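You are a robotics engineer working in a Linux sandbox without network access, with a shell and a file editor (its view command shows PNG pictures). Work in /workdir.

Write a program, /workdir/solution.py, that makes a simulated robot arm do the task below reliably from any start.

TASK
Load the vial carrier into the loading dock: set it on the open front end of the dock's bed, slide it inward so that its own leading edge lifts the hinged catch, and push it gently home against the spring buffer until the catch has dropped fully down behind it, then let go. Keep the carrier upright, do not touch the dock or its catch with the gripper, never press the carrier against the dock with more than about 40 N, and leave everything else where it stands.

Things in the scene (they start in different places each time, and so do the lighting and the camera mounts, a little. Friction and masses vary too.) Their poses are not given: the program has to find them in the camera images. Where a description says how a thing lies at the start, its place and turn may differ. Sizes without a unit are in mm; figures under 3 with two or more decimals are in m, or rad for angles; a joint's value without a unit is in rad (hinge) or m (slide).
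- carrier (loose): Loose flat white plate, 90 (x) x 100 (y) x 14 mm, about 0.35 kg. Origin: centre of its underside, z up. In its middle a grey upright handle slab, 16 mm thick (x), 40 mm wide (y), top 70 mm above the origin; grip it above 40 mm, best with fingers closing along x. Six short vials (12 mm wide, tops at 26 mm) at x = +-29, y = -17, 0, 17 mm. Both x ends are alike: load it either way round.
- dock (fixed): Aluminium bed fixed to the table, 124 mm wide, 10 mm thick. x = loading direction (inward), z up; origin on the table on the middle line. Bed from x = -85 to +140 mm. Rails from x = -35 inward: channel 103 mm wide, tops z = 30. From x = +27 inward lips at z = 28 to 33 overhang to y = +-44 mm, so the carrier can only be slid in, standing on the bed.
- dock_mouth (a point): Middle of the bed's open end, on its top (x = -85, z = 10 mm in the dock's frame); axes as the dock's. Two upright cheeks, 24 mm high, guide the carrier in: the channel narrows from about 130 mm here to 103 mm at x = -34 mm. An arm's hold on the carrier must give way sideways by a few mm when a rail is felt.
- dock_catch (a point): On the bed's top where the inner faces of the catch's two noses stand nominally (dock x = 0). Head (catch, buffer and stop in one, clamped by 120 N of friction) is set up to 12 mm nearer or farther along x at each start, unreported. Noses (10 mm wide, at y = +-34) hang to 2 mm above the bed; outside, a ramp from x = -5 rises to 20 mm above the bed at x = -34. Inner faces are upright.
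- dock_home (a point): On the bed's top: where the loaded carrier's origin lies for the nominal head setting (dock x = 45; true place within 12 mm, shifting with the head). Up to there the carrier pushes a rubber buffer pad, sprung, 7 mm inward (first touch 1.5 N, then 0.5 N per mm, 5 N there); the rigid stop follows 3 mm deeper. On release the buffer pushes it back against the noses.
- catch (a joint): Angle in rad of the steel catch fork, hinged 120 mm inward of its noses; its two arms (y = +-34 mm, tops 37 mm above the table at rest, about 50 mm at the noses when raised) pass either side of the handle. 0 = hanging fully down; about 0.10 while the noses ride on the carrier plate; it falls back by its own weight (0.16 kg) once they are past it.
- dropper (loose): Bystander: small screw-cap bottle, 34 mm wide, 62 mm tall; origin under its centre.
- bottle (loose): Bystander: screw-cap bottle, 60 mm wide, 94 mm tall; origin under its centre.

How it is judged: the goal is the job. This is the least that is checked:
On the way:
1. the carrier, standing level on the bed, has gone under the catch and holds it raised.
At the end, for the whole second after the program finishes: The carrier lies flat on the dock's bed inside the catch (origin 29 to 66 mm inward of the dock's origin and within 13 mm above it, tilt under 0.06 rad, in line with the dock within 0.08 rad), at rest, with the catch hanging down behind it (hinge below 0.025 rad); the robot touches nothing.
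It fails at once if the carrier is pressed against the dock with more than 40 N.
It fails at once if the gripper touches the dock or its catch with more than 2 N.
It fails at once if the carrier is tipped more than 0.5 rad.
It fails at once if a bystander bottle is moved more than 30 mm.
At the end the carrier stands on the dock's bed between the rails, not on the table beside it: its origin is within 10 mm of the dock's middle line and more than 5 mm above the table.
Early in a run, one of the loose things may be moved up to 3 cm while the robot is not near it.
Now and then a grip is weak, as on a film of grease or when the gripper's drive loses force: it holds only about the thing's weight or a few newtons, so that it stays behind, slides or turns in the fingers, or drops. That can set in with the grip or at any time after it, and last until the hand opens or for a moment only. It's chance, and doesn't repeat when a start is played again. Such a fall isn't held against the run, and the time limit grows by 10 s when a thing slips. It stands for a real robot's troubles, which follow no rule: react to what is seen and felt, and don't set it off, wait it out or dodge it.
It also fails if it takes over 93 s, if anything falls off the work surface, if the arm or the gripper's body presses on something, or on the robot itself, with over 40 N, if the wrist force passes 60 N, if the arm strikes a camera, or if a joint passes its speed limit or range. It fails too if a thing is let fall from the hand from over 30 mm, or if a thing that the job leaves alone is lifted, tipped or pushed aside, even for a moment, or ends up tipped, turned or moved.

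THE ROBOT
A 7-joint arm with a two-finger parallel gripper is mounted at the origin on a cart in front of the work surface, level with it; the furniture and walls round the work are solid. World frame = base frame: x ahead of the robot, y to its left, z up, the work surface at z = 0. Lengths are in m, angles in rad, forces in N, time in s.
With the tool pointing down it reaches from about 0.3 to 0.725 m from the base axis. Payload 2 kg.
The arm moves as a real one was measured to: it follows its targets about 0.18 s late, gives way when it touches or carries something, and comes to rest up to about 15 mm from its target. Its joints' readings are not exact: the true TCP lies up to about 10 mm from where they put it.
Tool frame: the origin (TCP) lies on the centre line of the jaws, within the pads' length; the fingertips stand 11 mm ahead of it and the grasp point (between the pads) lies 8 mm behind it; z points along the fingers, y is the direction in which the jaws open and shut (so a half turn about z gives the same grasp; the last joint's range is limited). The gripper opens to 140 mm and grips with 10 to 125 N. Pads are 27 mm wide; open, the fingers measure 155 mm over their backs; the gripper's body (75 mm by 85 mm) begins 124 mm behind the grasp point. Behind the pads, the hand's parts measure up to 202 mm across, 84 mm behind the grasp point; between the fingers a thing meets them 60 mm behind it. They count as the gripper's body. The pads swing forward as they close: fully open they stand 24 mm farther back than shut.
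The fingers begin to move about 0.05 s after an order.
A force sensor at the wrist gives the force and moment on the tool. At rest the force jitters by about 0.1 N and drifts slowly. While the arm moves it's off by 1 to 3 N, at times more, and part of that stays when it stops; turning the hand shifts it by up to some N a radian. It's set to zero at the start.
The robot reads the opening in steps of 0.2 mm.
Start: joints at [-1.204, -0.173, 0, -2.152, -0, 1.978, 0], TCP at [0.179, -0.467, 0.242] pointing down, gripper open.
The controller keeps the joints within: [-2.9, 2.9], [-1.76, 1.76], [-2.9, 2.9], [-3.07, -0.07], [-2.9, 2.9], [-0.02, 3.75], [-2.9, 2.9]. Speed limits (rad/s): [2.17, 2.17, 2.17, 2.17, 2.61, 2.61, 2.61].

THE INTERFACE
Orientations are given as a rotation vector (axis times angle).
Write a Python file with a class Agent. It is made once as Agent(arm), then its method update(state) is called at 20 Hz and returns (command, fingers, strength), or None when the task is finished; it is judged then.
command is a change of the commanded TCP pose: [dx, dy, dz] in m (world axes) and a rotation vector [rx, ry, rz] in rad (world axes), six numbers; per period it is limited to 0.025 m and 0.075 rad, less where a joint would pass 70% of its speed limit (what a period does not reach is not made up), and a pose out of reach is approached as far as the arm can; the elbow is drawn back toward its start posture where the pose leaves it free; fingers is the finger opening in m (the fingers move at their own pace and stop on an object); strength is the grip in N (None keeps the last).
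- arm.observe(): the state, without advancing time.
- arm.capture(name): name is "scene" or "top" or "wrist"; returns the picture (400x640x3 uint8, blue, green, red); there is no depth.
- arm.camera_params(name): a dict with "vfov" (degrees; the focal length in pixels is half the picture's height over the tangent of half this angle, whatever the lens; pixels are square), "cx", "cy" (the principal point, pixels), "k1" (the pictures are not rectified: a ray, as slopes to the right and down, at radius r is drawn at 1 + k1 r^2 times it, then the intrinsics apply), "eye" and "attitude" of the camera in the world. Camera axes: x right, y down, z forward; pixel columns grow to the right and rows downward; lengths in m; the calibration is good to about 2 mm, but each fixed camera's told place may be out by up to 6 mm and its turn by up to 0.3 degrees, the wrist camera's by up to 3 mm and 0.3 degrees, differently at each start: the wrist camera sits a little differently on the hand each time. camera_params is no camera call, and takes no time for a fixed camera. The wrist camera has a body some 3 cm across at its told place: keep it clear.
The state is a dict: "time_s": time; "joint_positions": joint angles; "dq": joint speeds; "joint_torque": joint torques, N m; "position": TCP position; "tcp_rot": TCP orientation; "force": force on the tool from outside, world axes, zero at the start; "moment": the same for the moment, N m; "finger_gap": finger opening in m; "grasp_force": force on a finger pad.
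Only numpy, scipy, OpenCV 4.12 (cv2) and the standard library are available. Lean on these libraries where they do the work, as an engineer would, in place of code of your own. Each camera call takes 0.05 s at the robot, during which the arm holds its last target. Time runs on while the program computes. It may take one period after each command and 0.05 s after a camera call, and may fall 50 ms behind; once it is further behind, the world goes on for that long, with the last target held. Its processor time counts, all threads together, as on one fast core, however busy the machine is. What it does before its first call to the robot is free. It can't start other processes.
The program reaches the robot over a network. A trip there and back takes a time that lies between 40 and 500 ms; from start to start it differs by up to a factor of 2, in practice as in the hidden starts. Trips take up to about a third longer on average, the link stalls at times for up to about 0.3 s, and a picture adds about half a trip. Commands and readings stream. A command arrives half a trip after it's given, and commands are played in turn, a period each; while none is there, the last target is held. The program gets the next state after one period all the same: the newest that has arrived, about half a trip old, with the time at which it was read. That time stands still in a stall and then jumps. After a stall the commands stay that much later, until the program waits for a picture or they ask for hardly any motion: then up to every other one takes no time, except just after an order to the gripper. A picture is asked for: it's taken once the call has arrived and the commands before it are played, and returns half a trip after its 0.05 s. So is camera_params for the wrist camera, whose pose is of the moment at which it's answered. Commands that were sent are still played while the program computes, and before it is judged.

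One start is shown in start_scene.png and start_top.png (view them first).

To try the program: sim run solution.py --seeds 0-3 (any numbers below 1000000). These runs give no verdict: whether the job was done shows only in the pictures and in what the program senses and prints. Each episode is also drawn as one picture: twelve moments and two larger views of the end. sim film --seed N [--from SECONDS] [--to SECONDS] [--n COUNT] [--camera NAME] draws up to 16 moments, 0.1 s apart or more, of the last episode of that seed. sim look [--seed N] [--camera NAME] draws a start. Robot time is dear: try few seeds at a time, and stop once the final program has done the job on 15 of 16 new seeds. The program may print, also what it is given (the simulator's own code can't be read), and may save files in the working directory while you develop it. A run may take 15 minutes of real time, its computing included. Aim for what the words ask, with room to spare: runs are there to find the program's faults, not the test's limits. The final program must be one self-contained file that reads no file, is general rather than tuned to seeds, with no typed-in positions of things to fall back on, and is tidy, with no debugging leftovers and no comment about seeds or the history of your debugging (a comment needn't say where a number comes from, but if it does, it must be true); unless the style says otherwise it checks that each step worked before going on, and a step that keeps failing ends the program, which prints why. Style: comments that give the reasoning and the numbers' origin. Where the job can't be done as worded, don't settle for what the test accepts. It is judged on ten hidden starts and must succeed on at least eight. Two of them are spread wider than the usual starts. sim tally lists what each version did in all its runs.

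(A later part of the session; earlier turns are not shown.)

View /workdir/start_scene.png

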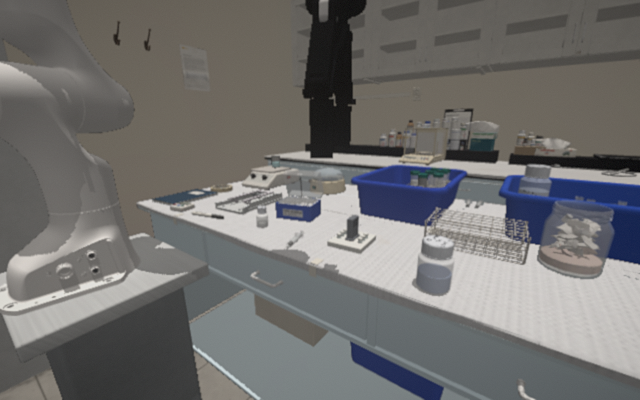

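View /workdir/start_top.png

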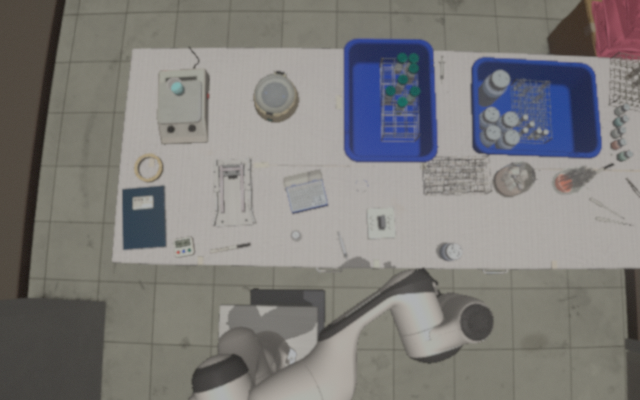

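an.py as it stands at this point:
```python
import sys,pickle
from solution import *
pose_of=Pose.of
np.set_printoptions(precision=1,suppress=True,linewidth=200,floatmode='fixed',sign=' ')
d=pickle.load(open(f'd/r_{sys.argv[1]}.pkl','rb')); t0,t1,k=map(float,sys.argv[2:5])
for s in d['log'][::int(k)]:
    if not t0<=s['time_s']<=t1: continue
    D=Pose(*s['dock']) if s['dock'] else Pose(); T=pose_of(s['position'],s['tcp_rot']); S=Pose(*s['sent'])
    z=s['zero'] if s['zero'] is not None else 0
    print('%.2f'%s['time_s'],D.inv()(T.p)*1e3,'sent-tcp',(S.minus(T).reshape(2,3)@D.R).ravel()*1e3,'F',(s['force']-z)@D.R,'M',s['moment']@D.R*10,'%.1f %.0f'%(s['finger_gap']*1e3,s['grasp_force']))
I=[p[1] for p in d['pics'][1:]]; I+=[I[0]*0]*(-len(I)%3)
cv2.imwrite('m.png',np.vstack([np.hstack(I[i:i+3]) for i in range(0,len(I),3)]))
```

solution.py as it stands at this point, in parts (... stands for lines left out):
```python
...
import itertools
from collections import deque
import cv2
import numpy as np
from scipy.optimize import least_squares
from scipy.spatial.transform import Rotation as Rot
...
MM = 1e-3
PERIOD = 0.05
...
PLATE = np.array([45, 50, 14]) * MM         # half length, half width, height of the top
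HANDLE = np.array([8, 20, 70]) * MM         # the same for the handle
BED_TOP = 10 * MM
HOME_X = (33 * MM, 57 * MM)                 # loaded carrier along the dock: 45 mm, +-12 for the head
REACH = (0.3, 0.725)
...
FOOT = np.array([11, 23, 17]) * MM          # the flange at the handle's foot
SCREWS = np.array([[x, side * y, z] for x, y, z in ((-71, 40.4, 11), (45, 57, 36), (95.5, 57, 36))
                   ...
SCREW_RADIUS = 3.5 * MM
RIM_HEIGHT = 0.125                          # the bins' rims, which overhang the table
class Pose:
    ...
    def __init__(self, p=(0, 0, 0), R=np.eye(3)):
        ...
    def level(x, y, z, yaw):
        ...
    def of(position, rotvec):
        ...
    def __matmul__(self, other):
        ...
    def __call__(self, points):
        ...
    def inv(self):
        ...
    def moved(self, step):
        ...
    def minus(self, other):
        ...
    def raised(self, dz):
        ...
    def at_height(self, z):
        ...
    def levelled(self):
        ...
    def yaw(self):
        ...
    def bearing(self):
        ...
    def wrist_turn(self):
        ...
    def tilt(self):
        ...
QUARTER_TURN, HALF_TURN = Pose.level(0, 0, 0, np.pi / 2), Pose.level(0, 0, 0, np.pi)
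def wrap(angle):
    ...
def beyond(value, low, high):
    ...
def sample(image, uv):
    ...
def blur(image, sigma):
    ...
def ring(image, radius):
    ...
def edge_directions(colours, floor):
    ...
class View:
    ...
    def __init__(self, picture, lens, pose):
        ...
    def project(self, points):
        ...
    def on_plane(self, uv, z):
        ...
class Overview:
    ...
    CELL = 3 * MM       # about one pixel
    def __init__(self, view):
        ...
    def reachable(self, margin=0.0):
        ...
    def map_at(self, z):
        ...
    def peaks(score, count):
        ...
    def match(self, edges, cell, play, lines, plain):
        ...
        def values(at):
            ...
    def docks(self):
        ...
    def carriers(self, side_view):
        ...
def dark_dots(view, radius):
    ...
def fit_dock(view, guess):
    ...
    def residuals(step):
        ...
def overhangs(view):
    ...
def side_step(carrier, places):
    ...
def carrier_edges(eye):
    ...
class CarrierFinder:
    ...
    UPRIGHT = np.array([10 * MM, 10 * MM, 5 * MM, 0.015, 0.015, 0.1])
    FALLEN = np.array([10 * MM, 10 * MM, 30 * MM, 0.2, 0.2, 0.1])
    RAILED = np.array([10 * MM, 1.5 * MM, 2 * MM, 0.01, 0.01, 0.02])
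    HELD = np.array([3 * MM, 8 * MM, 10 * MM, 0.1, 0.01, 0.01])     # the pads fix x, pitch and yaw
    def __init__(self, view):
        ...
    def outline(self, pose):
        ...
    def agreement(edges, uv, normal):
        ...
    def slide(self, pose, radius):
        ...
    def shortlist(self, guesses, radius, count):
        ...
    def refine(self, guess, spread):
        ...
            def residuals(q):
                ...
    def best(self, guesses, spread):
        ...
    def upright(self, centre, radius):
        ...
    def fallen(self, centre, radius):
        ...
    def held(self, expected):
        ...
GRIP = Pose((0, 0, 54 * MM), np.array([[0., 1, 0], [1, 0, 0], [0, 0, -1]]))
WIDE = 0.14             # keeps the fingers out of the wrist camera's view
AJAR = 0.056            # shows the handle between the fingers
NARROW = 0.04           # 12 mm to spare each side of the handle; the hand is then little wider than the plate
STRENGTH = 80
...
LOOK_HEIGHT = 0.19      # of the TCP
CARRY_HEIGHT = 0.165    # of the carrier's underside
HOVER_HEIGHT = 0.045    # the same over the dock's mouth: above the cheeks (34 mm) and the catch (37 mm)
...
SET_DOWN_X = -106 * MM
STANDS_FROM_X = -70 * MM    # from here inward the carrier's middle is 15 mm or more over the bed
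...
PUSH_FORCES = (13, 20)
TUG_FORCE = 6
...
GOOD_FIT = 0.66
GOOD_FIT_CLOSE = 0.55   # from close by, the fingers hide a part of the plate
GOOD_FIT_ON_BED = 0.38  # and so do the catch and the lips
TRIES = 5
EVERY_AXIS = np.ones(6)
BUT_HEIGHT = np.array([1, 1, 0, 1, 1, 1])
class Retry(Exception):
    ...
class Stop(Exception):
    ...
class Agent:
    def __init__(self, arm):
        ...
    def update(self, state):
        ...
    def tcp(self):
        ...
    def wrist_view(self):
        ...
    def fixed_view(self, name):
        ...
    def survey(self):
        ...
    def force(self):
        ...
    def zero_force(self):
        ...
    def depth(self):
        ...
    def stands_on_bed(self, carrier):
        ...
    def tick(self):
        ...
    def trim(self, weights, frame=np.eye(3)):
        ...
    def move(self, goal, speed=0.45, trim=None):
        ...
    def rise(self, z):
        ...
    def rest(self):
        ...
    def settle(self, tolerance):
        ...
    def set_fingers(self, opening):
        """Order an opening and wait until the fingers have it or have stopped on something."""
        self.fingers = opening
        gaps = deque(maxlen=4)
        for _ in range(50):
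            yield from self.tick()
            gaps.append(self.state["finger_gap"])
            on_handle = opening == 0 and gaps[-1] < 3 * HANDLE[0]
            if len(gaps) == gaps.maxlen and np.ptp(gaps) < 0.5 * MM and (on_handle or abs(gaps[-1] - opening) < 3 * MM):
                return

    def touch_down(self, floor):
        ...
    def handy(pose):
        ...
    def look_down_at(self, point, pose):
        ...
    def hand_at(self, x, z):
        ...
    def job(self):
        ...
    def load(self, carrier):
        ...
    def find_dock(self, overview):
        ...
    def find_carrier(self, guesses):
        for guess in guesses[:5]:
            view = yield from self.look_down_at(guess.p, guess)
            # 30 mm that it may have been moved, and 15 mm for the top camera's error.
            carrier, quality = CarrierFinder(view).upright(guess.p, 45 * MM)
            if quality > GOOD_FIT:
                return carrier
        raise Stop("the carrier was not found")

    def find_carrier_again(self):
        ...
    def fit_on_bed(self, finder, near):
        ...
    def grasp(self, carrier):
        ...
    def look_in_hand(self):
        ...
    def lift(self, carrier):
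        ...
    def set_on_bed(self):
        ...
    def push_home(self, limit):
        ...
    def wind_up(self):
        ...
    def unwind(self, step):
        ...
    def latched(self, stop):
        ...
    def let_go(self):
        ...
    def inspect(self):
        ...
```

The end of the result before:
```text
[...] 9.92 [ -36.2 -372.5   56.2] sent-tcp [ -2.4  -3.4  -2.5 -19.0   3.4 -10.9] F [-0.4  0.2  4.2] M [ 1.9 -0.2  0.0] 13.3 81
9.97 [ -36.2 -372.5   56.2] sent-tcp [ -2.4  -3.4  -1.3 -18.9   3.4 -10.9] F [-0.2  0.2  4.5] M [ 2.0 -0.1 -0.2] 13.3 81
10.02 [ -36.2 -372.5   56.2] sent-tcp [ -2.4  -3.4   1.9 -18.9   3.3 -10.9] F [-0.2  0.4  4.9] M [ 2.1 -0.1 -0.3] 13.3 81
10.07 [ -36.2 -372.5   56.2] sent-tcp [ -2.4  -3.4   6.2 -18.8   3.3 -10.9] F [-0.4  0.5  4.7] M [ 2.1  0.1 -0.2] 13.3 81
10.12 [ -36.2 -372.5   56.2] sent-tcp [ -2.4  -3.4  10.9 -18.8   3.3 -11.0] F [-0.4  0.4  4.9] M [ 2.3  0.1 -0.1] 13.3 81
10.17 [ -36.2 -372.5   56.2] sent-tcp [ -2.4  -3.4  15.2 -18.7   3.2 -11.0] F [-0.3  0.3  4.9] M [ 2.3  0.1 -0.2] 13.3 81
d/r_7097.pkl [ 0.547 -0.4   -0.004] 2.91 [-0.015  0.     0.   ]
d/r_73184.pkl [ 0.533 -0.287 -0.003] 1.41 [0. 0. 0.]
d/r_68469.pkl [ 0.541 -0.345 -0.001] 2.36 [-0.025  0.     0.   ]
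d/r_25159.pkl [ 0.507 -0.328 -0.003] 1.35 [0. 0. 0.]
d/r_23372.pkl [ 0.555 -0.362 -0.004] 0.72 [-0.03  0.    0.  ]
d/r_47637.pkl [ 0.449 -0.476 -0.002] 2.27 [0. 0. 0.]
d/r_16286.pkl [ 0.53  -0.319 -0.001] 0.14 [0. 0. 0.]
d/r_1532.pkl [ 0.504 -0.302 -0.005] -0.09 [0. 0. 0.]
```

```bash
cd /workdir; python3 - <<'E'
s=open('solution.py').read()
def rep(a,b):
    global s
    assert s.count(a)==1,a
    s=s.replace(a,b)
rep('''        """Order an opening and wait until the fingers have it or have stopped on something."""
        self.fingers = opening
        gaps = deque(maxlen=4)
        for _ in range(50):
            yield from self.tick()
            gaps.append(self.state["finger_gap"])
            on_handle = opening == 0 and gaps[-1] < 3 * HANDLE[0]
            if len(gaps) == gaps.maxlen and np.ptp(gaps) < 0.5 * MM and (on_handle or abs(gaps[-1] - opening) < 3 * MM):
                return
''','''        """Go to an opening and wait until the fingers have it or have stopped on the handle. They
        close at 80 mm/s: at their own pace they were felt to knock the carrier with 20 N."""
        gaps = deque(maxlen=4)
        for _ in range(60):
            self.fingers = max(opening, self.fingers - 0.08 * PERIOD)
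            yield from self.tick()
            gaps.append(self.state["finger_gap"])
            arrived = gaps[-1] < 3 * HANDLE[0] if opening == 0 else abs(gaps[-1] - opening) < 3 * MM
            if self.fingers == opening and arrived and len(gaps) == gaps.maxlen and np.ptp(gaps) < 0.5 * MM:
                return
''')
rep('''            # 30 mm that it may have been moved, and 15 mm for the top camera's error.
            carrier, quality = CarrierFinder(view).upright(guess.p, 45 * MM)''','''            # 30 mm that it may have been moved, and the rest for the errors of both cameras.
            carrier, quality = CarrierFinder(view).upright(guess.p, 55 * MM)''')
open('solution.py','w').write(s)
E
cat >> dbg.py <<'E'
_t=_Base.tick
def _tick(s):
    yield from _t(s)
    w=s.held is not None and s.state['grasp_force']<60
    if w and not getattr(s,'_w',0): _note('WEAK',s.state['grasp_force'],s.state['finger_gap'])
    s._w=w
_Base.tick=_tick
E
cat solution.py dbg.py > dev.py; F='settle|dock \[|picture'; sim run dev.py --seeds 9-9 | grep -vE "$F"; sim run dev.py --seeds 100-107 | grep -vE "$F"
```

```text
seed 9: ran (47.73 s, 1.76 s of it while the program computed)
  peaks (forces smoothed over 0.04 s; joint_speed as a share of its limit): {'wrist_N': 16.33, 'joint_speed': 0.49}
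  printed:
    6.9   upright [ 555.  -361.7   -3.8] yaw 0.721 tilt 0.002 q 0.78 
    8.9   best [ 556.3 -360.7   -2.8] yaw -2.417 tilt 0.010 q 0.76 
    11.0 WEAK 33.08318495750427 0.01482
    12.0   held [ -0.9  -4.8 -16.5  -6.   -6.5   2.4] q 0.76
    At 14.3 s: nothing was felt under the carrier.
    18.5   upright [ 555.1 -361.7   -3.5] yaw 0.725 tilt 0.010 q 0.84 
    20.6   best [ 556.7 -360.7   -2.3] yaw -2.412 tilt 0.010 q 0.74 
    23.8   held [-1.1 -0.6 -0.2 10.5  2.7 -0.8] q 0.66
    28.1   held [ 0.   0.  -0.2  5.7  3.8  0.7] q 0.62
    32.5 touch_down  [-104.6   -0.3    7.    -0.7   -4.    -0.3] F [-0.6  0.2  3.2]
    40.7 push_home  [52.7  0.9  9.5 -1.4 14.8 -2.3] F [-14.7   0.8  11. ]
    43.4 latched True [47.5  0.8  8.9 -1.9 26.8 -2.3] F [7.7 0.7 3.5]
    46.2   best [630.7 108.1   9.4] yaw -2.930 tilt 0.000 q 0.60 [50.3  0.9  9.6]
    The carrier is loaded and latched.
    tag 23372 lag 0.27
1 run
seed 100: ran (35.17 s, 1.39 s of it while the program computed)
  peaks (forces smoothed over 0.04 s; joint_speed as a share of its limit): {'wrist_N': 15.7, 'joint_speed': 0.49}
  printed:
    5.9   upright [ 467.5 -347.6   -5.6] yaw 2.565 tilt 0.008 q 0.86 
    8.1   best [ 467.5 -346.    -4.7] yaw 2.563 tilt 0.005 q 0.72 
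    11.3   held [ 0.  -1.5  2.9 21.  -2.5 -1.7] q 0.58
    15.4   held [-0.2 -0.1  2.1 11.6  1.6 -3.7] q 0.64
    20.1 touch_down  [-104.3    0.7    4.5    1.8   -4.4   -0. ] F [-0.8 -0.1  3.2]
    28.4 push_home  [58.2  1.2  6.7 -3.7 13.5 -2.3] F [-14.2   1.4  10.7]
    30.9 latched True [53.1  1.7  6.   1.  17.5 -4.1] F [7.6 1.4 2.8]
    33.6   best [575.1  76.2   8.5] yaw 2.944 tilt 0.004 q 0.60 [56.5  1.3 10.2]
    The carrier is loaded and latched.
    tag 71942 lag 0.27
seed 101: ran (46.41 s, 1.97 s of it while the program computed)
  peaks (forces smoothed over 0.04 s; joint_speed as a share of its limit): {'wrist_N': 16.72, 'joint_speed': 0.41}
  printed:
    6.5   upright [ 380.5 -372.9   -5. ] yaw 2.610 tilt 0.005 q 0.82 
    8.6   best [ 381.6 -371.8   -3.8] yaw 2.612 tilt 0.008 q 0.76 
    10.7 WEAK 35.21265149116516 0.01482
    11.7   held [ -0.5  -0.5 -13.   11.1  -0.1   3.4] q 0.75
    At 14.6 s: nothing was felt under the carrier.
    18.6   upright [ 381.  -373.7   -5.4] yaw 2.611 tilt 0.008 q 0.85 
    20.8   best [ 382.  -372.5   -3.9] yaw 2.611 tilt 0.010 q 0.77 
    23.9   held [-0.6 -1.2  0.8 12.4  2.8  0.1] q 0.67
    28.0   held [ 0.2  0.1  1.5 16.3  3.8  0.2] q 0.70
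    31.9 touch_down  [-104.2    0.2    5.2    0.7   -4.1   -0.1] F [-0.3 -0.5  3. ]
    39.3 push_home  [42.1  0.3  7.4 -4.  15.3  1.7] F [-14.4  -0.3  10.9]
    42.1 latched True [37.2  0.3  7.  -5.5 26.   2.8] F [7.8 0.2 3.1]
    44.9   best [559.2 144.6   9. ] yaw -3.020 tilt 0.003 q 0.65 [39.9  0.8  9.5]
    The carrier is loaded and latched.
    tag 87421 lag 0.27
seed 102: ran (35.73 s, 1.51 s of it while the program computed)
  peaks (forces smoothed over 0.04 s; joint_speed as a share of its limit): {'wrist_N': 16.02, 'joint_speed': 0.44}
  printed:
    6.6   upright [ 476.1 -421.8   -5.7] yaw 2.090 tilt 0.001 q 0.94 
    8.7   best [ 476.  -419.8   -5.2] yaw 2.088 tilt 0.006 q 0.81 
    11.8   held [-0.4 -0.3  0.1 11.1  4.6  0.6] q 0.66
    15.9   held [ 0.3 -0.1  1.9 16.1  2.4 -1. ] q 0.68
    20.8 touch_down  [-104.1    0.3    6.7    0.9   -4.8    0. ] F [-1.1 -0.5  3.7]
    28.8 push_home  [51.   0.9  9.2 -3.8 14.  -2.6] F [-14.2   1.3  10.2]
    31.4 latched True [46.   0.9  8.6 -0.4 21.2 -1.8] F [7.7 1.  2.7]
    34.1   best [593.2  85.1   5.1] yaw 3.095 tilt 0.001 q 0.63 [49.4  1.6  9.2]
    The carrier is loaded and latched.
    tag 46206 lag 0.27
seed 103: ran (36.96 s, 1.35 s of it while the program computed)
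  peaks (forces smoothed over 0.04 s; joint_speed as a share of its limit): {'wrist_N': 17.55, 'joint_speed': 0.5}
  printed:
    7.4   upright [ 510.  -412.4   -3.8] yaw 1.742 tilt 0.007 q 0.84 
    9.7   best [ 511.9 -410.    -3.2] yaw -1.395 tilt 0.008 q 0.80 
    13.0   held [-1.  -0.3 -0.3 -2.7 -1.5  2.1] q 0.69
    18.0   held [-0.1 -0.9  2.4 -9.4  5.1 -1.8] q 0.59
    22.0 touch_down  [-106.    -0.     7.7    0.3    1.1   -0.9] F [-1.2  0.8  3.4]
    30.1 push_home  [56.7  0.8  9.9  0.  19.4  0.3] F [-15.6   1.5  10.5]
    32.7 latched True [51.8  0.5  9.4 -1.2 25.4 -0.6] F [8.  1.  2.8]
    35.5   best [615.7  81.4   8.5] yaw -2.884 tilt 0.005 q 0.58 [53.5  0.   9.5]
    The carrier is loaded and latched.
    tag 44464 lag 0.27
seed 104: ran (34.24 s, 1.21 s of it while the program computed)
  peaks (forces smoothed over 0.04 s; joint_speed as a share of its limit): {'wrist_N': 17.12, 'joint_speed': 0.47}
  printed:
    6.5   upright [ 365.2 -401.5   -4.4] yaw 2.633 tilt 0.004 q 0.86 
    8.5   best [ 366.1 -400.1   -3.1] yaw 2.636 tilt 0.008 q 0.77 
    11.6   held [ 0.1 -0.6  0.1 16.7  0.1  1. ] q 0.64
    16.1   held [ 0.6  3.3 -3.4 52.2  6.  -1.6] q 0.65
    20.2 touch_down  [-104.     1.    12.     1.8   -4.1   -0.3] F [-0.1 -0.3  3.3]
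    27.4 push_home  [44.1 -1.2 12.6 -1.8  6.4 -3. ] F [-15.3  -0.6  10.3]
    29.9 latched True [39.1 -0.3 11.9  4.6  5.9 -4. ] F [ 7.6 -0.   3.2]
    32.7   best [588.7 181.6   9.1] yaw 2.999 tilt 0.007 q 0.62 [41.7  0.7  9.5]
    The carrier is loaded and latched.
    tag 37452 lag 0.26
seed 105: ran (61.49 s, 2.33 s of it while the program computed)
  peaks (forces smoothed over 0.04 s; joint_speed as a share of its limit): {'wrist_N': 16.36, 'joint_speed': 0.41}
  printed:
    7.4   upright [ 535.4 -318.7   -7. ] yaw 2.540 tilt 0.007 q 0.83 
    9.7   best [ 535.1 -317.8   -4.3] yaw 2.538 tilt 0.007 q 0.81 
    12.3 WEAK 41.85123324394226 0.014624999999999999
    13.2   held [-2.  -1.2  0.3 23.6  2.   1.7] q 0.62
    15.7 touch_down  [ -75.3 -424.     3.1    4.1    1.9 -667.7] F [-1.7  0.5  6.6]
    At 15.7 s: the carrier slid in the fingers.
    20.0   upright [ 536.2 -319.4   -6.6] yaw 2.537 tilt 0.005 q 0.85 
    22.3   best [ 536.2 -318.1   -3.9] yaw 2.540 tilt 0.009 q 0.78 
    24.7 WEAK 26.416661739349365 0.01521
    25.8   held [-2.6 -1.2 -6.3 24.1 -1.2  4.2] q 0.64
    28.0 touch_down  [ -72.9 -426.5    2.5  -24.3    6.2 -667.1] F [ 2.  -1.4  3.2]
    At 28.0 s: the carrier slid in the fingers.
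    32.3   upright [ 539.  -321.3   -6.1] yaw 2.539 tilt 0.007 q 0.86 
    34.7   best [ 538.9 -320.    -4. ] yaw 2.538 tilt 0.007 q 0.79 
    38.0   held [-2.5 -1.3  4.6 24.7  3.2  2.1] q 0.66
    42.4   held [-0.9  0.3  0.5  7.2 -3.6  4. ] q 0.64
    46.9 touch_down  [-105.1    0.     4.9    0.2   -3.6   -0.6] F [-0.4 -0.6  3.3]
    54.3 push_home  [45.   0.4  7.3 -4.8 16.9  1.2] F [-15.    0.3  10.7]
    57.0 latched True [39.9  0.2  6.8 -6.1 28.   2.3] F [7.9 2.5 3.2]
    60.0   best [623.6 116.5   9.1] yaw -3.074 tilt 0.005 q 0.59 [42.5  1.1  9.7]
    The carrier is loaded and latched.
    tag 52168 lag 0.30
seed 106: ran (35.89 s, 1.36 s of it while the program computed)
  peaks (forces smoothed over 0.04 s; joint_speed as a share of its limit): {'wrist_N': 17.08, 'joint_speed': 0.43}
  printed:
    7.3   upright [ 446.1 -475.    -1.7] yaw 0.379 tilt 0.014 q 0.88 
    9.5   best [ 447.3 -473.8   -0.8] yaw -2.757 tilt 0.019 q 0.74 
    12.8   held [ 0.2 -0.4  0.1 21.2  4.  -1.5] q 0.60
    17.3   held [ 0.3  1.4 -1.  35.8  2.9 -1.8] q 0.55
    20.4 touch_down  [-103.7    0.4   10.5    0.5   -3.2    0. ] F [-0.6 -0.3  3.2]
    28.7 push_home  [58.   1.  12.5 -4.9 15.3  1.7] F [-15.    0.4  11.4]
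    31.3 latched True [53.1  1.1 12.1 -6.4 24.4  3.1] F [7.9 0.7 2.6]
    34.4   best [575.8 106.6   9.7] yaw -3.105 tilt 0.004 q 0.56 [56.1  1.3  9.9]
    The carrier is loaded and latched.
    tag 47742 lag 0.30
seed 107: ran (35.47 s, 1.4 s of it while the program computed)
  peaks (forces smoothed over 0.04 s; joint_speed as a share of its limit): {'wrist_N': 16.31, 'joint_speed': 0.59}
  printed:
    7.2   upright [ 428.3 -444.4   -4.1] yaw 1.180 tilt 0.011 q 0.86 
    9.4   best [ 430.9 -442.2   -3.4] yaw -1.958 tilt 0.016 q 0.69 
    12.7   held [-0.  -0.2  0.3  8.5  0.4  1.8] q 0.63
    17.2   held [ 0.2 -0.3  0.6  1.4 -1.5  0.9] q 0.60
    20.6 touch_down  [-105.3    0.2    7.8   -0.     1.    -0.1] F [-1.7 -0.3  4.9]
    28.3 push_home  [47.3  1.1 10.  -4.8 14.3  1.1] F [-14.2   0.5  10.8]
    31.0 latched True [42.3  0.8  9.5 -6.7 25.1  3.9] F [7.8 0.6 2.8]
    33.9   best [535.8 190.8   6.5] yaw -2.946 tilt 0.003 q 0.64 [44.8  0.6  9.3]
    The carrier is loaded and latched.
    tag 49942 lag 0.30
8 run
```

```bash
cd /workdir; for a in "23372 10.2 12.2" "52168 11.6 13" "52168 24.1 25.8" "71942 9.6 11" "37452 10 16.5"; do echo $a; python3 an.py $a 2 | sed 's/sent-tcp \[[^]]*\]//'; done
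```

```text
23372 10.2 12.2
10.22 [-122.8 -439.5   55.5]  F [ 0.1  1.5 -0.4] M [-0.6 -0.2  0.1] 40.0 0
10.32 [-122.7 -439.6   55.5]  F [ 0.1 -0.1  3.5] M [-0.6 -0.1 -0.0] 40.0 0
10.42 [-122.7 -439.6   55.6]  F [ 0.1 -0.4  3.2] M [-0.5 -0.1  0.1] 40.0 0
10.52 [-122.7 -439.6   55.6]  F [ 0.1 -0.3  3.3] M [-0.4 -0.1 -0.1] 33.0 0
10.62 [-122.7 -439.6   55.5]  F [ 0.2 -0.1  3.1] M [-0.3 -0.1 -0.1] 25.0 0
10.72 [-122.7 -439.6   55.5]  F [ 0.0 -0.1  3.4] M [-0.2 -0.1 -0.1] 17.0 0
10.82 [-122.5 -439.7   55.9]  F [-0.3 -0.2  3.0] M [-2.3  3.6  0.0] 13.3 78
10.92 [-122.5 -439.7   55.9]  F [-0.2  0.2  4.4] M [-0.0  2.0 -0.1] 13.3 78
11.02 [-122.6 -439.7   55.9]  F [ 0.6 -0.1  2.5] M [-2.3  0.3 -0.2] 14.8 33
11.12 [-122.7 -439.8   55.9]  F [-0.2  0.1  3.6] M [-1.0  2.0 -0.0] 15.6 9
11.22 [-122.7 -439.8   55.9]  F [-0.2 -0.0  3.5] M [-1.0  1.8  0.0] 15.8 8
11.31 [-122.6 -440.0   56.4]  F [-0.4 -0.2  2.2] M [-0.7  2.0  0.0] 15.8 8
11.42 [-121.8 -441.2   60.2]  F [-0.1 -0.8  2.2] M [-1.2  2.1  0.2] 15.8 8
11.52 [-121.2 -442.0   65.9]  F [ 0.1 -1.4  3.3] M [-0.8  1.0  0.2] 15.8 8
11.62 [-121.0 -442.4   70.3]  F [-1.5 -0.8  2.7] M [-1.4  2.2  0.2] 15.6 7
11.72 [-121.0 -442.5   72.3]  F [-0.4 -0.5  2.7] M [-1.0  1.5  0.1] 15.6 6
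11.82 [-121.0 -442.5   72.4]  F [-0.5 -0.3  3.2] M [-0.9  1.7  0.1] 15.6 8
12.18 [-121.0 -442.5   72.4]  F [-0.3 -0.5  3.6] M [-0.8  1.6  0.0] 15.6 8
52168 11.6 13
11.67 [ -77.5 -425.6   54.4]  F [ 0.4 -0.0  3.7] M [ 1.0 -0.3  1.9] 25.0 0
11.77 [ -77.8 -425.5   54.3]  F [-0.0  0.7  3.4] M [ 1.5 -1.0  1.7] 17.0 0
11.87 [ -77.2 -425.9   55.2]  F [ 0.9 -0.4 -0.0] M [-0.1 -2.3  1.9] 13.3 79
11.97 [ -77.4 -425.8   54.8]  F [-0.5  0.6  4.4] M [ 2.0  1.1  1.8] 13.3 79
12.07 [ -77.4 -425.8   54.8]  F [-0.8  1.0  5.1] M [ 2.5  1.0  2.0] 13.3 79
12.18 [ -77.5 -425.8   54.8]  F [-0.8  1.3  4.8] M [ 2.7  1.0  2.0] 13.3 79
12.27 [ -77.2 -425.9   54.9]  F [-0.1  0.5  3.2] M [ 0.9 -1.7  1.8] 14.6 42
12.38 [ -77.2 -426.0   54.9]  F [ 0.2  0.3  2.9] M [ 0.6 -1.4  1.8] 15.0 28
12.47 [ -77.2 -426.0   54.9]  F [ 0.1  0.3  2.9] M [ 0.6 -1.6  1.8] 15.0 28
12.57 [ -77.0 -426.1   55.3]  F [-0.1 -0.0  0.4] M [ 1.3 -0.5  1.9] 15.0 28
12.67 [ -76.5 -426.4   57.3]  F [-0.6  0.2  0.3] M [ 1.4  0.1  2.0] 15.0 26
12.77 [ -76.3 -426.6   61.1]  F [-0.1  0.2  0.3] M [ 0.5 -0.4  1.9] 12.9 84
12.87 [ -76.3 -426.7   63.6]  F [ 0.1 -0.2  0.3] M [ 1.0 -0.3  1.8] 12.9 84
12.97 [ -76.3 -426.7   64.4]  F [-0.0 -0.1 -0.1] M [ 0.9 -0.4  2.0] 12.9 84
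52168 24.1 25.8
24.12 [ -75.0 -423.8   54.3]  F [ 0.0 -0.2  3.3] M [ 0.9 -0.5  2.0] 40.0 0
24.22 [ -75.0 -423.9   54.3]  F [ 0.0  0.2  3.5] M [ 0.7 -0.4  1.9] 32.6 0
24.32 [ -75.0 -423.9   54.3]  F [-0.0 -0.1  3.3] M [ 0.8 -0.4  2.1] 24.4 0
24.43 [ -75.1 -423.8   54.2]  F [ 1.5 -1.3  4.6] M [-0.1 -2.9  2.3] 16.4 3
24.52 [ -74.7 -424.1   55.0]  F [ 1.1 -0.2  0.2] M [ 0.3 -0.6  2.1] 13.3 79
24.62 [ -74.9 -424.0   54.7]  F [-0.3  0.8  5.3] M [ 2.3  1.4  2.1] 13.3 79
24.73 [ -74.6 -424.2   54.8]  F [ 0.5  0.2  3.3] M [-0.2 -2.0  2.0] 15.2 26
24.82 [ -74.6 -424.2   54.8]  F [ 0.1  0.2  2.9] M [ 0.1 -1.4  1.9] 15.4 16
24.93 [ -74.6 -424.2   54.8]  F [ 0.6  0.1  2.9] M [ 0.2 -1.4  1.9] 15.4 16
25.02 [ -74.5 -424.3   55.0]  F [ 0.7  0.1  1.6] M [-0.4 -2.1  2.0] 15.4 16
25.12 [ -74.0 -424.6   56.7]  F [ 0.3  0.4  1.9] M [ 1.6  0.8  1.7] 15.4 16
25.22 [ -73.6 -424.9   61.0]  F [-1.2 -0.7  2.3] M [ 1.7  0.9  2.0] 15.4 14
25.32 [ -73.5 -425.0   66.1]  F [-1.1 -0.9  2.4] M [ 1.8  1.1  2.0] 15.4 12
25.42 [ -73.5 -425.0   68.8]  F [-0.6  1.0  2.3] M [ 1.8  1.1  2.0] 15.2 15
25.52 [ -73.5 -425.0   69.4]  F [-0.9  1.0  2.7] M [ 2.4  1.6  1.9] 15.2 16
71942 9.6 11
9.66 [  29.6 -429.7   54.9]  F [-0.1 -0.3  3.2] M [ 0.3 -0.6  0.2] 40.0 0
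9.76 [  29.6 -429.7   54.9]  F [-0.3 -0.3  3.2] M [ 0.3 -0.7  0.3] 37.0 0
9.86 [  29.6 -429.7   54.9]  F [-0.1 -0.1  3.1] M [ 0.3 -0.7  0.1] 29.1 0
9.96 [  29.6 -429.8   54.9]  F [-0.4 -0.1  3.5] M [ 0.4 -0.6  0.3] 21.1 0
10.06 [  29.8 -429.9   55.3]  F [-0.5  0.2  2.2] M [ 1.8 -1.2  0.2] 14.2 50
10.16 [  29.7 -429.9   55.3]  F [-0.3 -0.3  3.9] M [ 1.1 -0.1  0.5] 13.3 79
10.26 [  29.8 -429.9   55.3]  F [-1.3  0.1  4.9] M [ 2.0  1.2  0.3] 13.3 79
10.35 [  29.8 -429.9   55.3]  F [-1.4  0.3  5.1] M [ 1.9  1.3  0.3] 13.3 79
10.46 [  29.8 -429.9   55.3]  F [-1.4  0.2  5.2] M [ 2.2  1.1  0.3] 13.3 79
10.56 [  29.8 -430.0   55.4]  F [ 0.2 -0.5  1.0] M [-0.2 -2.8  0.2] 13.3 79
10.66 [  30.1 -430.0   56.0]  F [-0.2 -0.1 -1.1] M [-0.1 -0.4  0.2] 13.3 79
10.76 [  30.4 -430.2   58.1]  F [-0.8 -0.2 -0.2] M [-0.0 -0.7  0.3] 13.3 79
10.86 [  30.6 -430.4   61.2]  F [-0.1  0.0 -0.4] M [ 0.1 -0.5  0.2] 13.3 79
10.96 [  30.7 -430.5   63.5]  F [-0.7  0.0  0.6] M [ 0.1 -0.4  0.3] 13.3 79
37452 10 16.5
10.08 [ -98.8 -605.3   55.9]  F [ 0.0  0.2  3.6] M [ 0.5 -1.1  0.3] 40.0 0
10.18 [ -98.7 -605.2   55.9]  F [-0.1  0.4  3.5] M [ 0.3 -1.0  0.2] 33.0 0
10.28 [ -98.7 -605.2   55.9]  F [ 0.1 -0.1  4.0] M [ 0.3 -1.1  0.1] 25.0 0
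10.38 [ -98.5 -605.2   55.9]  F [ 3.5 -1.0  3.5] M [-1.7 -9.4 -0.3] 17.0 0
10.48 [ -98.1 -605.5   56.6]  F [-0.4 -0.2  2.8] M [-1.8  0.4  0.2] 13.1 80
10.58 [ -98.3 -605.4   56.4]  F [-0.6  0.3  4.5] M [ 1.1 -0.4  0.6] 13.1 80
10.68 [ -98.3 -605.4   56.4]  F [-0.9  0.5  5.0] M [ 0.9 -0.1  0.7] 13.1 80
10.78 [ -98.3 -605.4   56.4]  F [-0.6  0.4  5.0] M [ 0.9  0.1  0.7] 13.1 80
10.88 [ -98.3 -605.4   56.4]  F [-0.5  0.3  3.9] M [ 0.2 -0.8  0.3] 13.1 80
10.98 [ -98.1 -605.5   56.6]  F [ 0.1  0.3  0.3] M [ 0.3 -0.6  0.3] 13.1 80
11.08 [ -97.7 -605.5   57.9]  F [-0.5  0.2 -0.3] M [ 0.1 -1.1  0.2] 13.1 80
11.18 [ -97.5 -605.4   61.0]  F [-0.0  0.6 -0.5] M [ 0.1 -1.0  0.3] 13.1 80
11.28 [ -97.3 -605.4   64.0]  F [ 0.7 -0.3  1.2] M [ 0.2 -0.8  0.2] 13.1 80
11.38 [ -97.2 -605.4   65.7]  F [-0.3  0.3  0.5] M [ 0.2 -0.7  0.3] 13.1 80
11.48 [ -97.2 -605.4   66.0]  F [-0.0  0.1  0.1] M [ 0.1 -0.9  0.2] 13.1 80
11.84 [ -97.4 -605.2   66.0]  F [-0.2  0.4  0.2] M [ 0.1 -0.8  0.3] 13.1 80
11.94 [ -97.4 -605.2   66.0]  F [-0.0  0.5 -0.4] M [ 0.0 -1.0  0.3] 13.1 80
12.04 [ -97.8 -604.8   67.1]  F [-0.9 -0.1 -0.8] M [ 0.0 -1.0  0.3] 13.1 80
12.14 [ -98.7 -604.0   73.2]  F [-0.5  0.8 -1.3] M [ 0.2 -0.6  0.2] 13.1 80
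12.24 [ -98.6 -603.7   87.0]  F [-0.5  2.0 -2.4] M [ 0.1 -0.8  0.1] 13.1 80
12.34 [ -97.7 -604.1  108.2]  F [ 0.3 -0.2 -1.4] M [-0.1 -1.0  0.2] 13.1 80
12.44 [ -96.8 -604.4  133.9]  F [ 1.0  0.2  1.3] M [-0.1 -1.0  0.2] 13.1 80
12.54 [ -96.4 -604.4  160.3]  F [-0.1 -0.1  0.7] M [-0.0 -1.0  0.2] 13.1 80
12.64 [ -96.7 -603.9  184.1]  F [-0.8 -0.4  0.9] M [-0.1 -0.6  0.3] 13.1 80
12.74 [ -97.2 -603.3  202.2]  F [-1.2  0.1  0.9] M [ 0.1 -0.4  0.3] 13.1 80
12.84 [ -97.5 -602.8  212.4]  F [-0.2  0.3  2.2] M [-0.4 -0.4  0.1] 13.1 80
12.94 [ -97.5 -600.9  214.8]  F [-0.5 -0.3  0.7] M [-1.1  0.1  0.2] 13.1 80
13.04 [ -95.8 -595.8  214.3]  F [-0.5 -1.6  0.6] M [-1.0  0.8  0.1] 13.1 79
13.14 [ -93.1 -584.8  213.1]  F [-0.3 -2.4 -0.2] M [-3.2 -1.0  0.3] 13.1 76
13.24 [ -90.6 -565.8  212.2]  F [-0.6 -0.6 -0.2] M [-2.2 -0.6  0.2] 12.7 80
13.34 [ -88.4 -538.8  212.4]  F [ 0.9 -4.3 -0.3] M [-3.0 -1.1  0.2] 12.7 80
13.44 [ -86.2 -504.8  213.6]  F [ 0.6  0.2 -0.3] M [-2.0 -1.3  0.3] 12.7 80
13.54 [ -84.6 -465.6  215.1]  F [ 0.5 -0.4 -0.4] M [-1.5 -1.4  0.2] 12.7 80
13.64 [ -84.3 -422.9  216.3]  F [ 1.6  1.9  1.8] M [-1.0 -1.5  0.1] 12.7 80
13.74 [ -85.3 -378.3  217.0]  F [ 0.9 -1.6  1.7] M [-0.6 -1.6  0.1] 12.7 80
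13.84 [ -87.1 -332.9  217.2]  F [-1.6  0.7  1.5] M [ 0.0 -1.4  0.2] 12.7 80
13.94 [ -89.4 -287.7  217.0]  F [ 0.6  1.4 -2.9] M [ 0.3 -1.2  0.1] 12.7 80
14.04 [ -92.0 -243.5  216.7]  F [ 1.4  1.5  0.8] M [ 0.8 -1.2  0.1] 12.7 80
14.14 [ -95.8 -201.3  215.8]  F [ 1.5  2.8  3.0] M [ 1.5 -1.1  0.1] 12.7 80
14.24 [-102.9 -163.0  213.6]  F [-0.9  2.4 -0.4] M [ 2.2 -0.8  0.2] 12.7 80
14.34 [-109.2 -129.1  213.4]  F [-2.2  1.2 -0.0] M [ 2.0 -0.1  0.1] 12.7 80
14.44 [-112.8  -97.6  214.8]  F [ 3.6  2.6 -0.7] M [ 2.0 -0.4  0.1] 12.7 80
14.54 [-114.8  -67.9  216.1]  F [ 0.3  0.5  0.1] M [ 2.3 -0.5  0.2] 12.7 80
14.64 [-116.4  -41.7  216.5]  F [-1.0  3.1  3.1] M [ 2.9 -0.5  0.1] 12.7 80
14.74 [-117.1  -21.9  216.2]  F [ 0.8  3.0 -0.0] M [ 3.0 -0.6  0.1] 12.7 80
14.84 [-116.7   -9.7  215.3]  F [ 0.6  2.2  0.6] M [ 2.6 -0.9  0.2] 12.7 80
14.94 [-115.7   -4.0  213.5]  F [ 0.2  2.1  0.5] M [ 1.9 -0.9  0.1] 12.7 80
15.04 [-113.9   -2.6  209.2]  F [-0.1  0.9  0.8] M [ 0.2 -0.5  0.2] 12.7 80
15.14 [-110.7   -1.5  200.7]  F [ 1.1  0.9  1.6] M [ 0.3 -1.4  0.2] 12.7 80
15.24 [-108.0   -0.9  185.0]  F [ 0.9  0.8  1.2] M [ 0.4 -1.7  0.1] 12.7 80
15.34 [-107.1   -1.0  163.5]  F [-0.3  0.7  1.0] M [ 0.5 -1.7  0.2] 12.7 80
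15.44 [-107.6   -1.2  140.0]  F [ 0.0  1.2  1.4] M [ 0.3 -1.6  0.2] 12.7 80
15.54 [-108.7   -1.4  118.8]  F [ 1.5 -1.6  0.4] M [ 0.3 -1.6  0.0] 12.7 80
15.64 [-109.7   -1.3  103.2]  F [ 0.9  1.9 -1.1] M [ 0.3 -1.5  0.2] 12.7 80
15.74 [-110.2   -0.8   95.5]  F [-0.5  0.5 -0.5] M [ 0.2 -1.7  0.2] 12.7 80
15.84 [-109.9   -0.4   94.2]  F [ 0.0  0.5  0.0] M [ 0.1 -1.5  0.2] 12.7 80
15.94 [-108.0   -1.6   90.0]  F [-0.1  0.8  0.5] M [ 0.6 -2.0  0.2] 12.7 80
16.33 [-108.1   -1.0   90.2]  F [ 0.1  0.7  0.6] M [ 0.4 -1.8  0.2] 12.7 80
16.43 [-108.2   -1.0   90.2]  F [ 0.3  0.6  0.3] M [ 0.2 -2.0  0.2] 12.7 80
```

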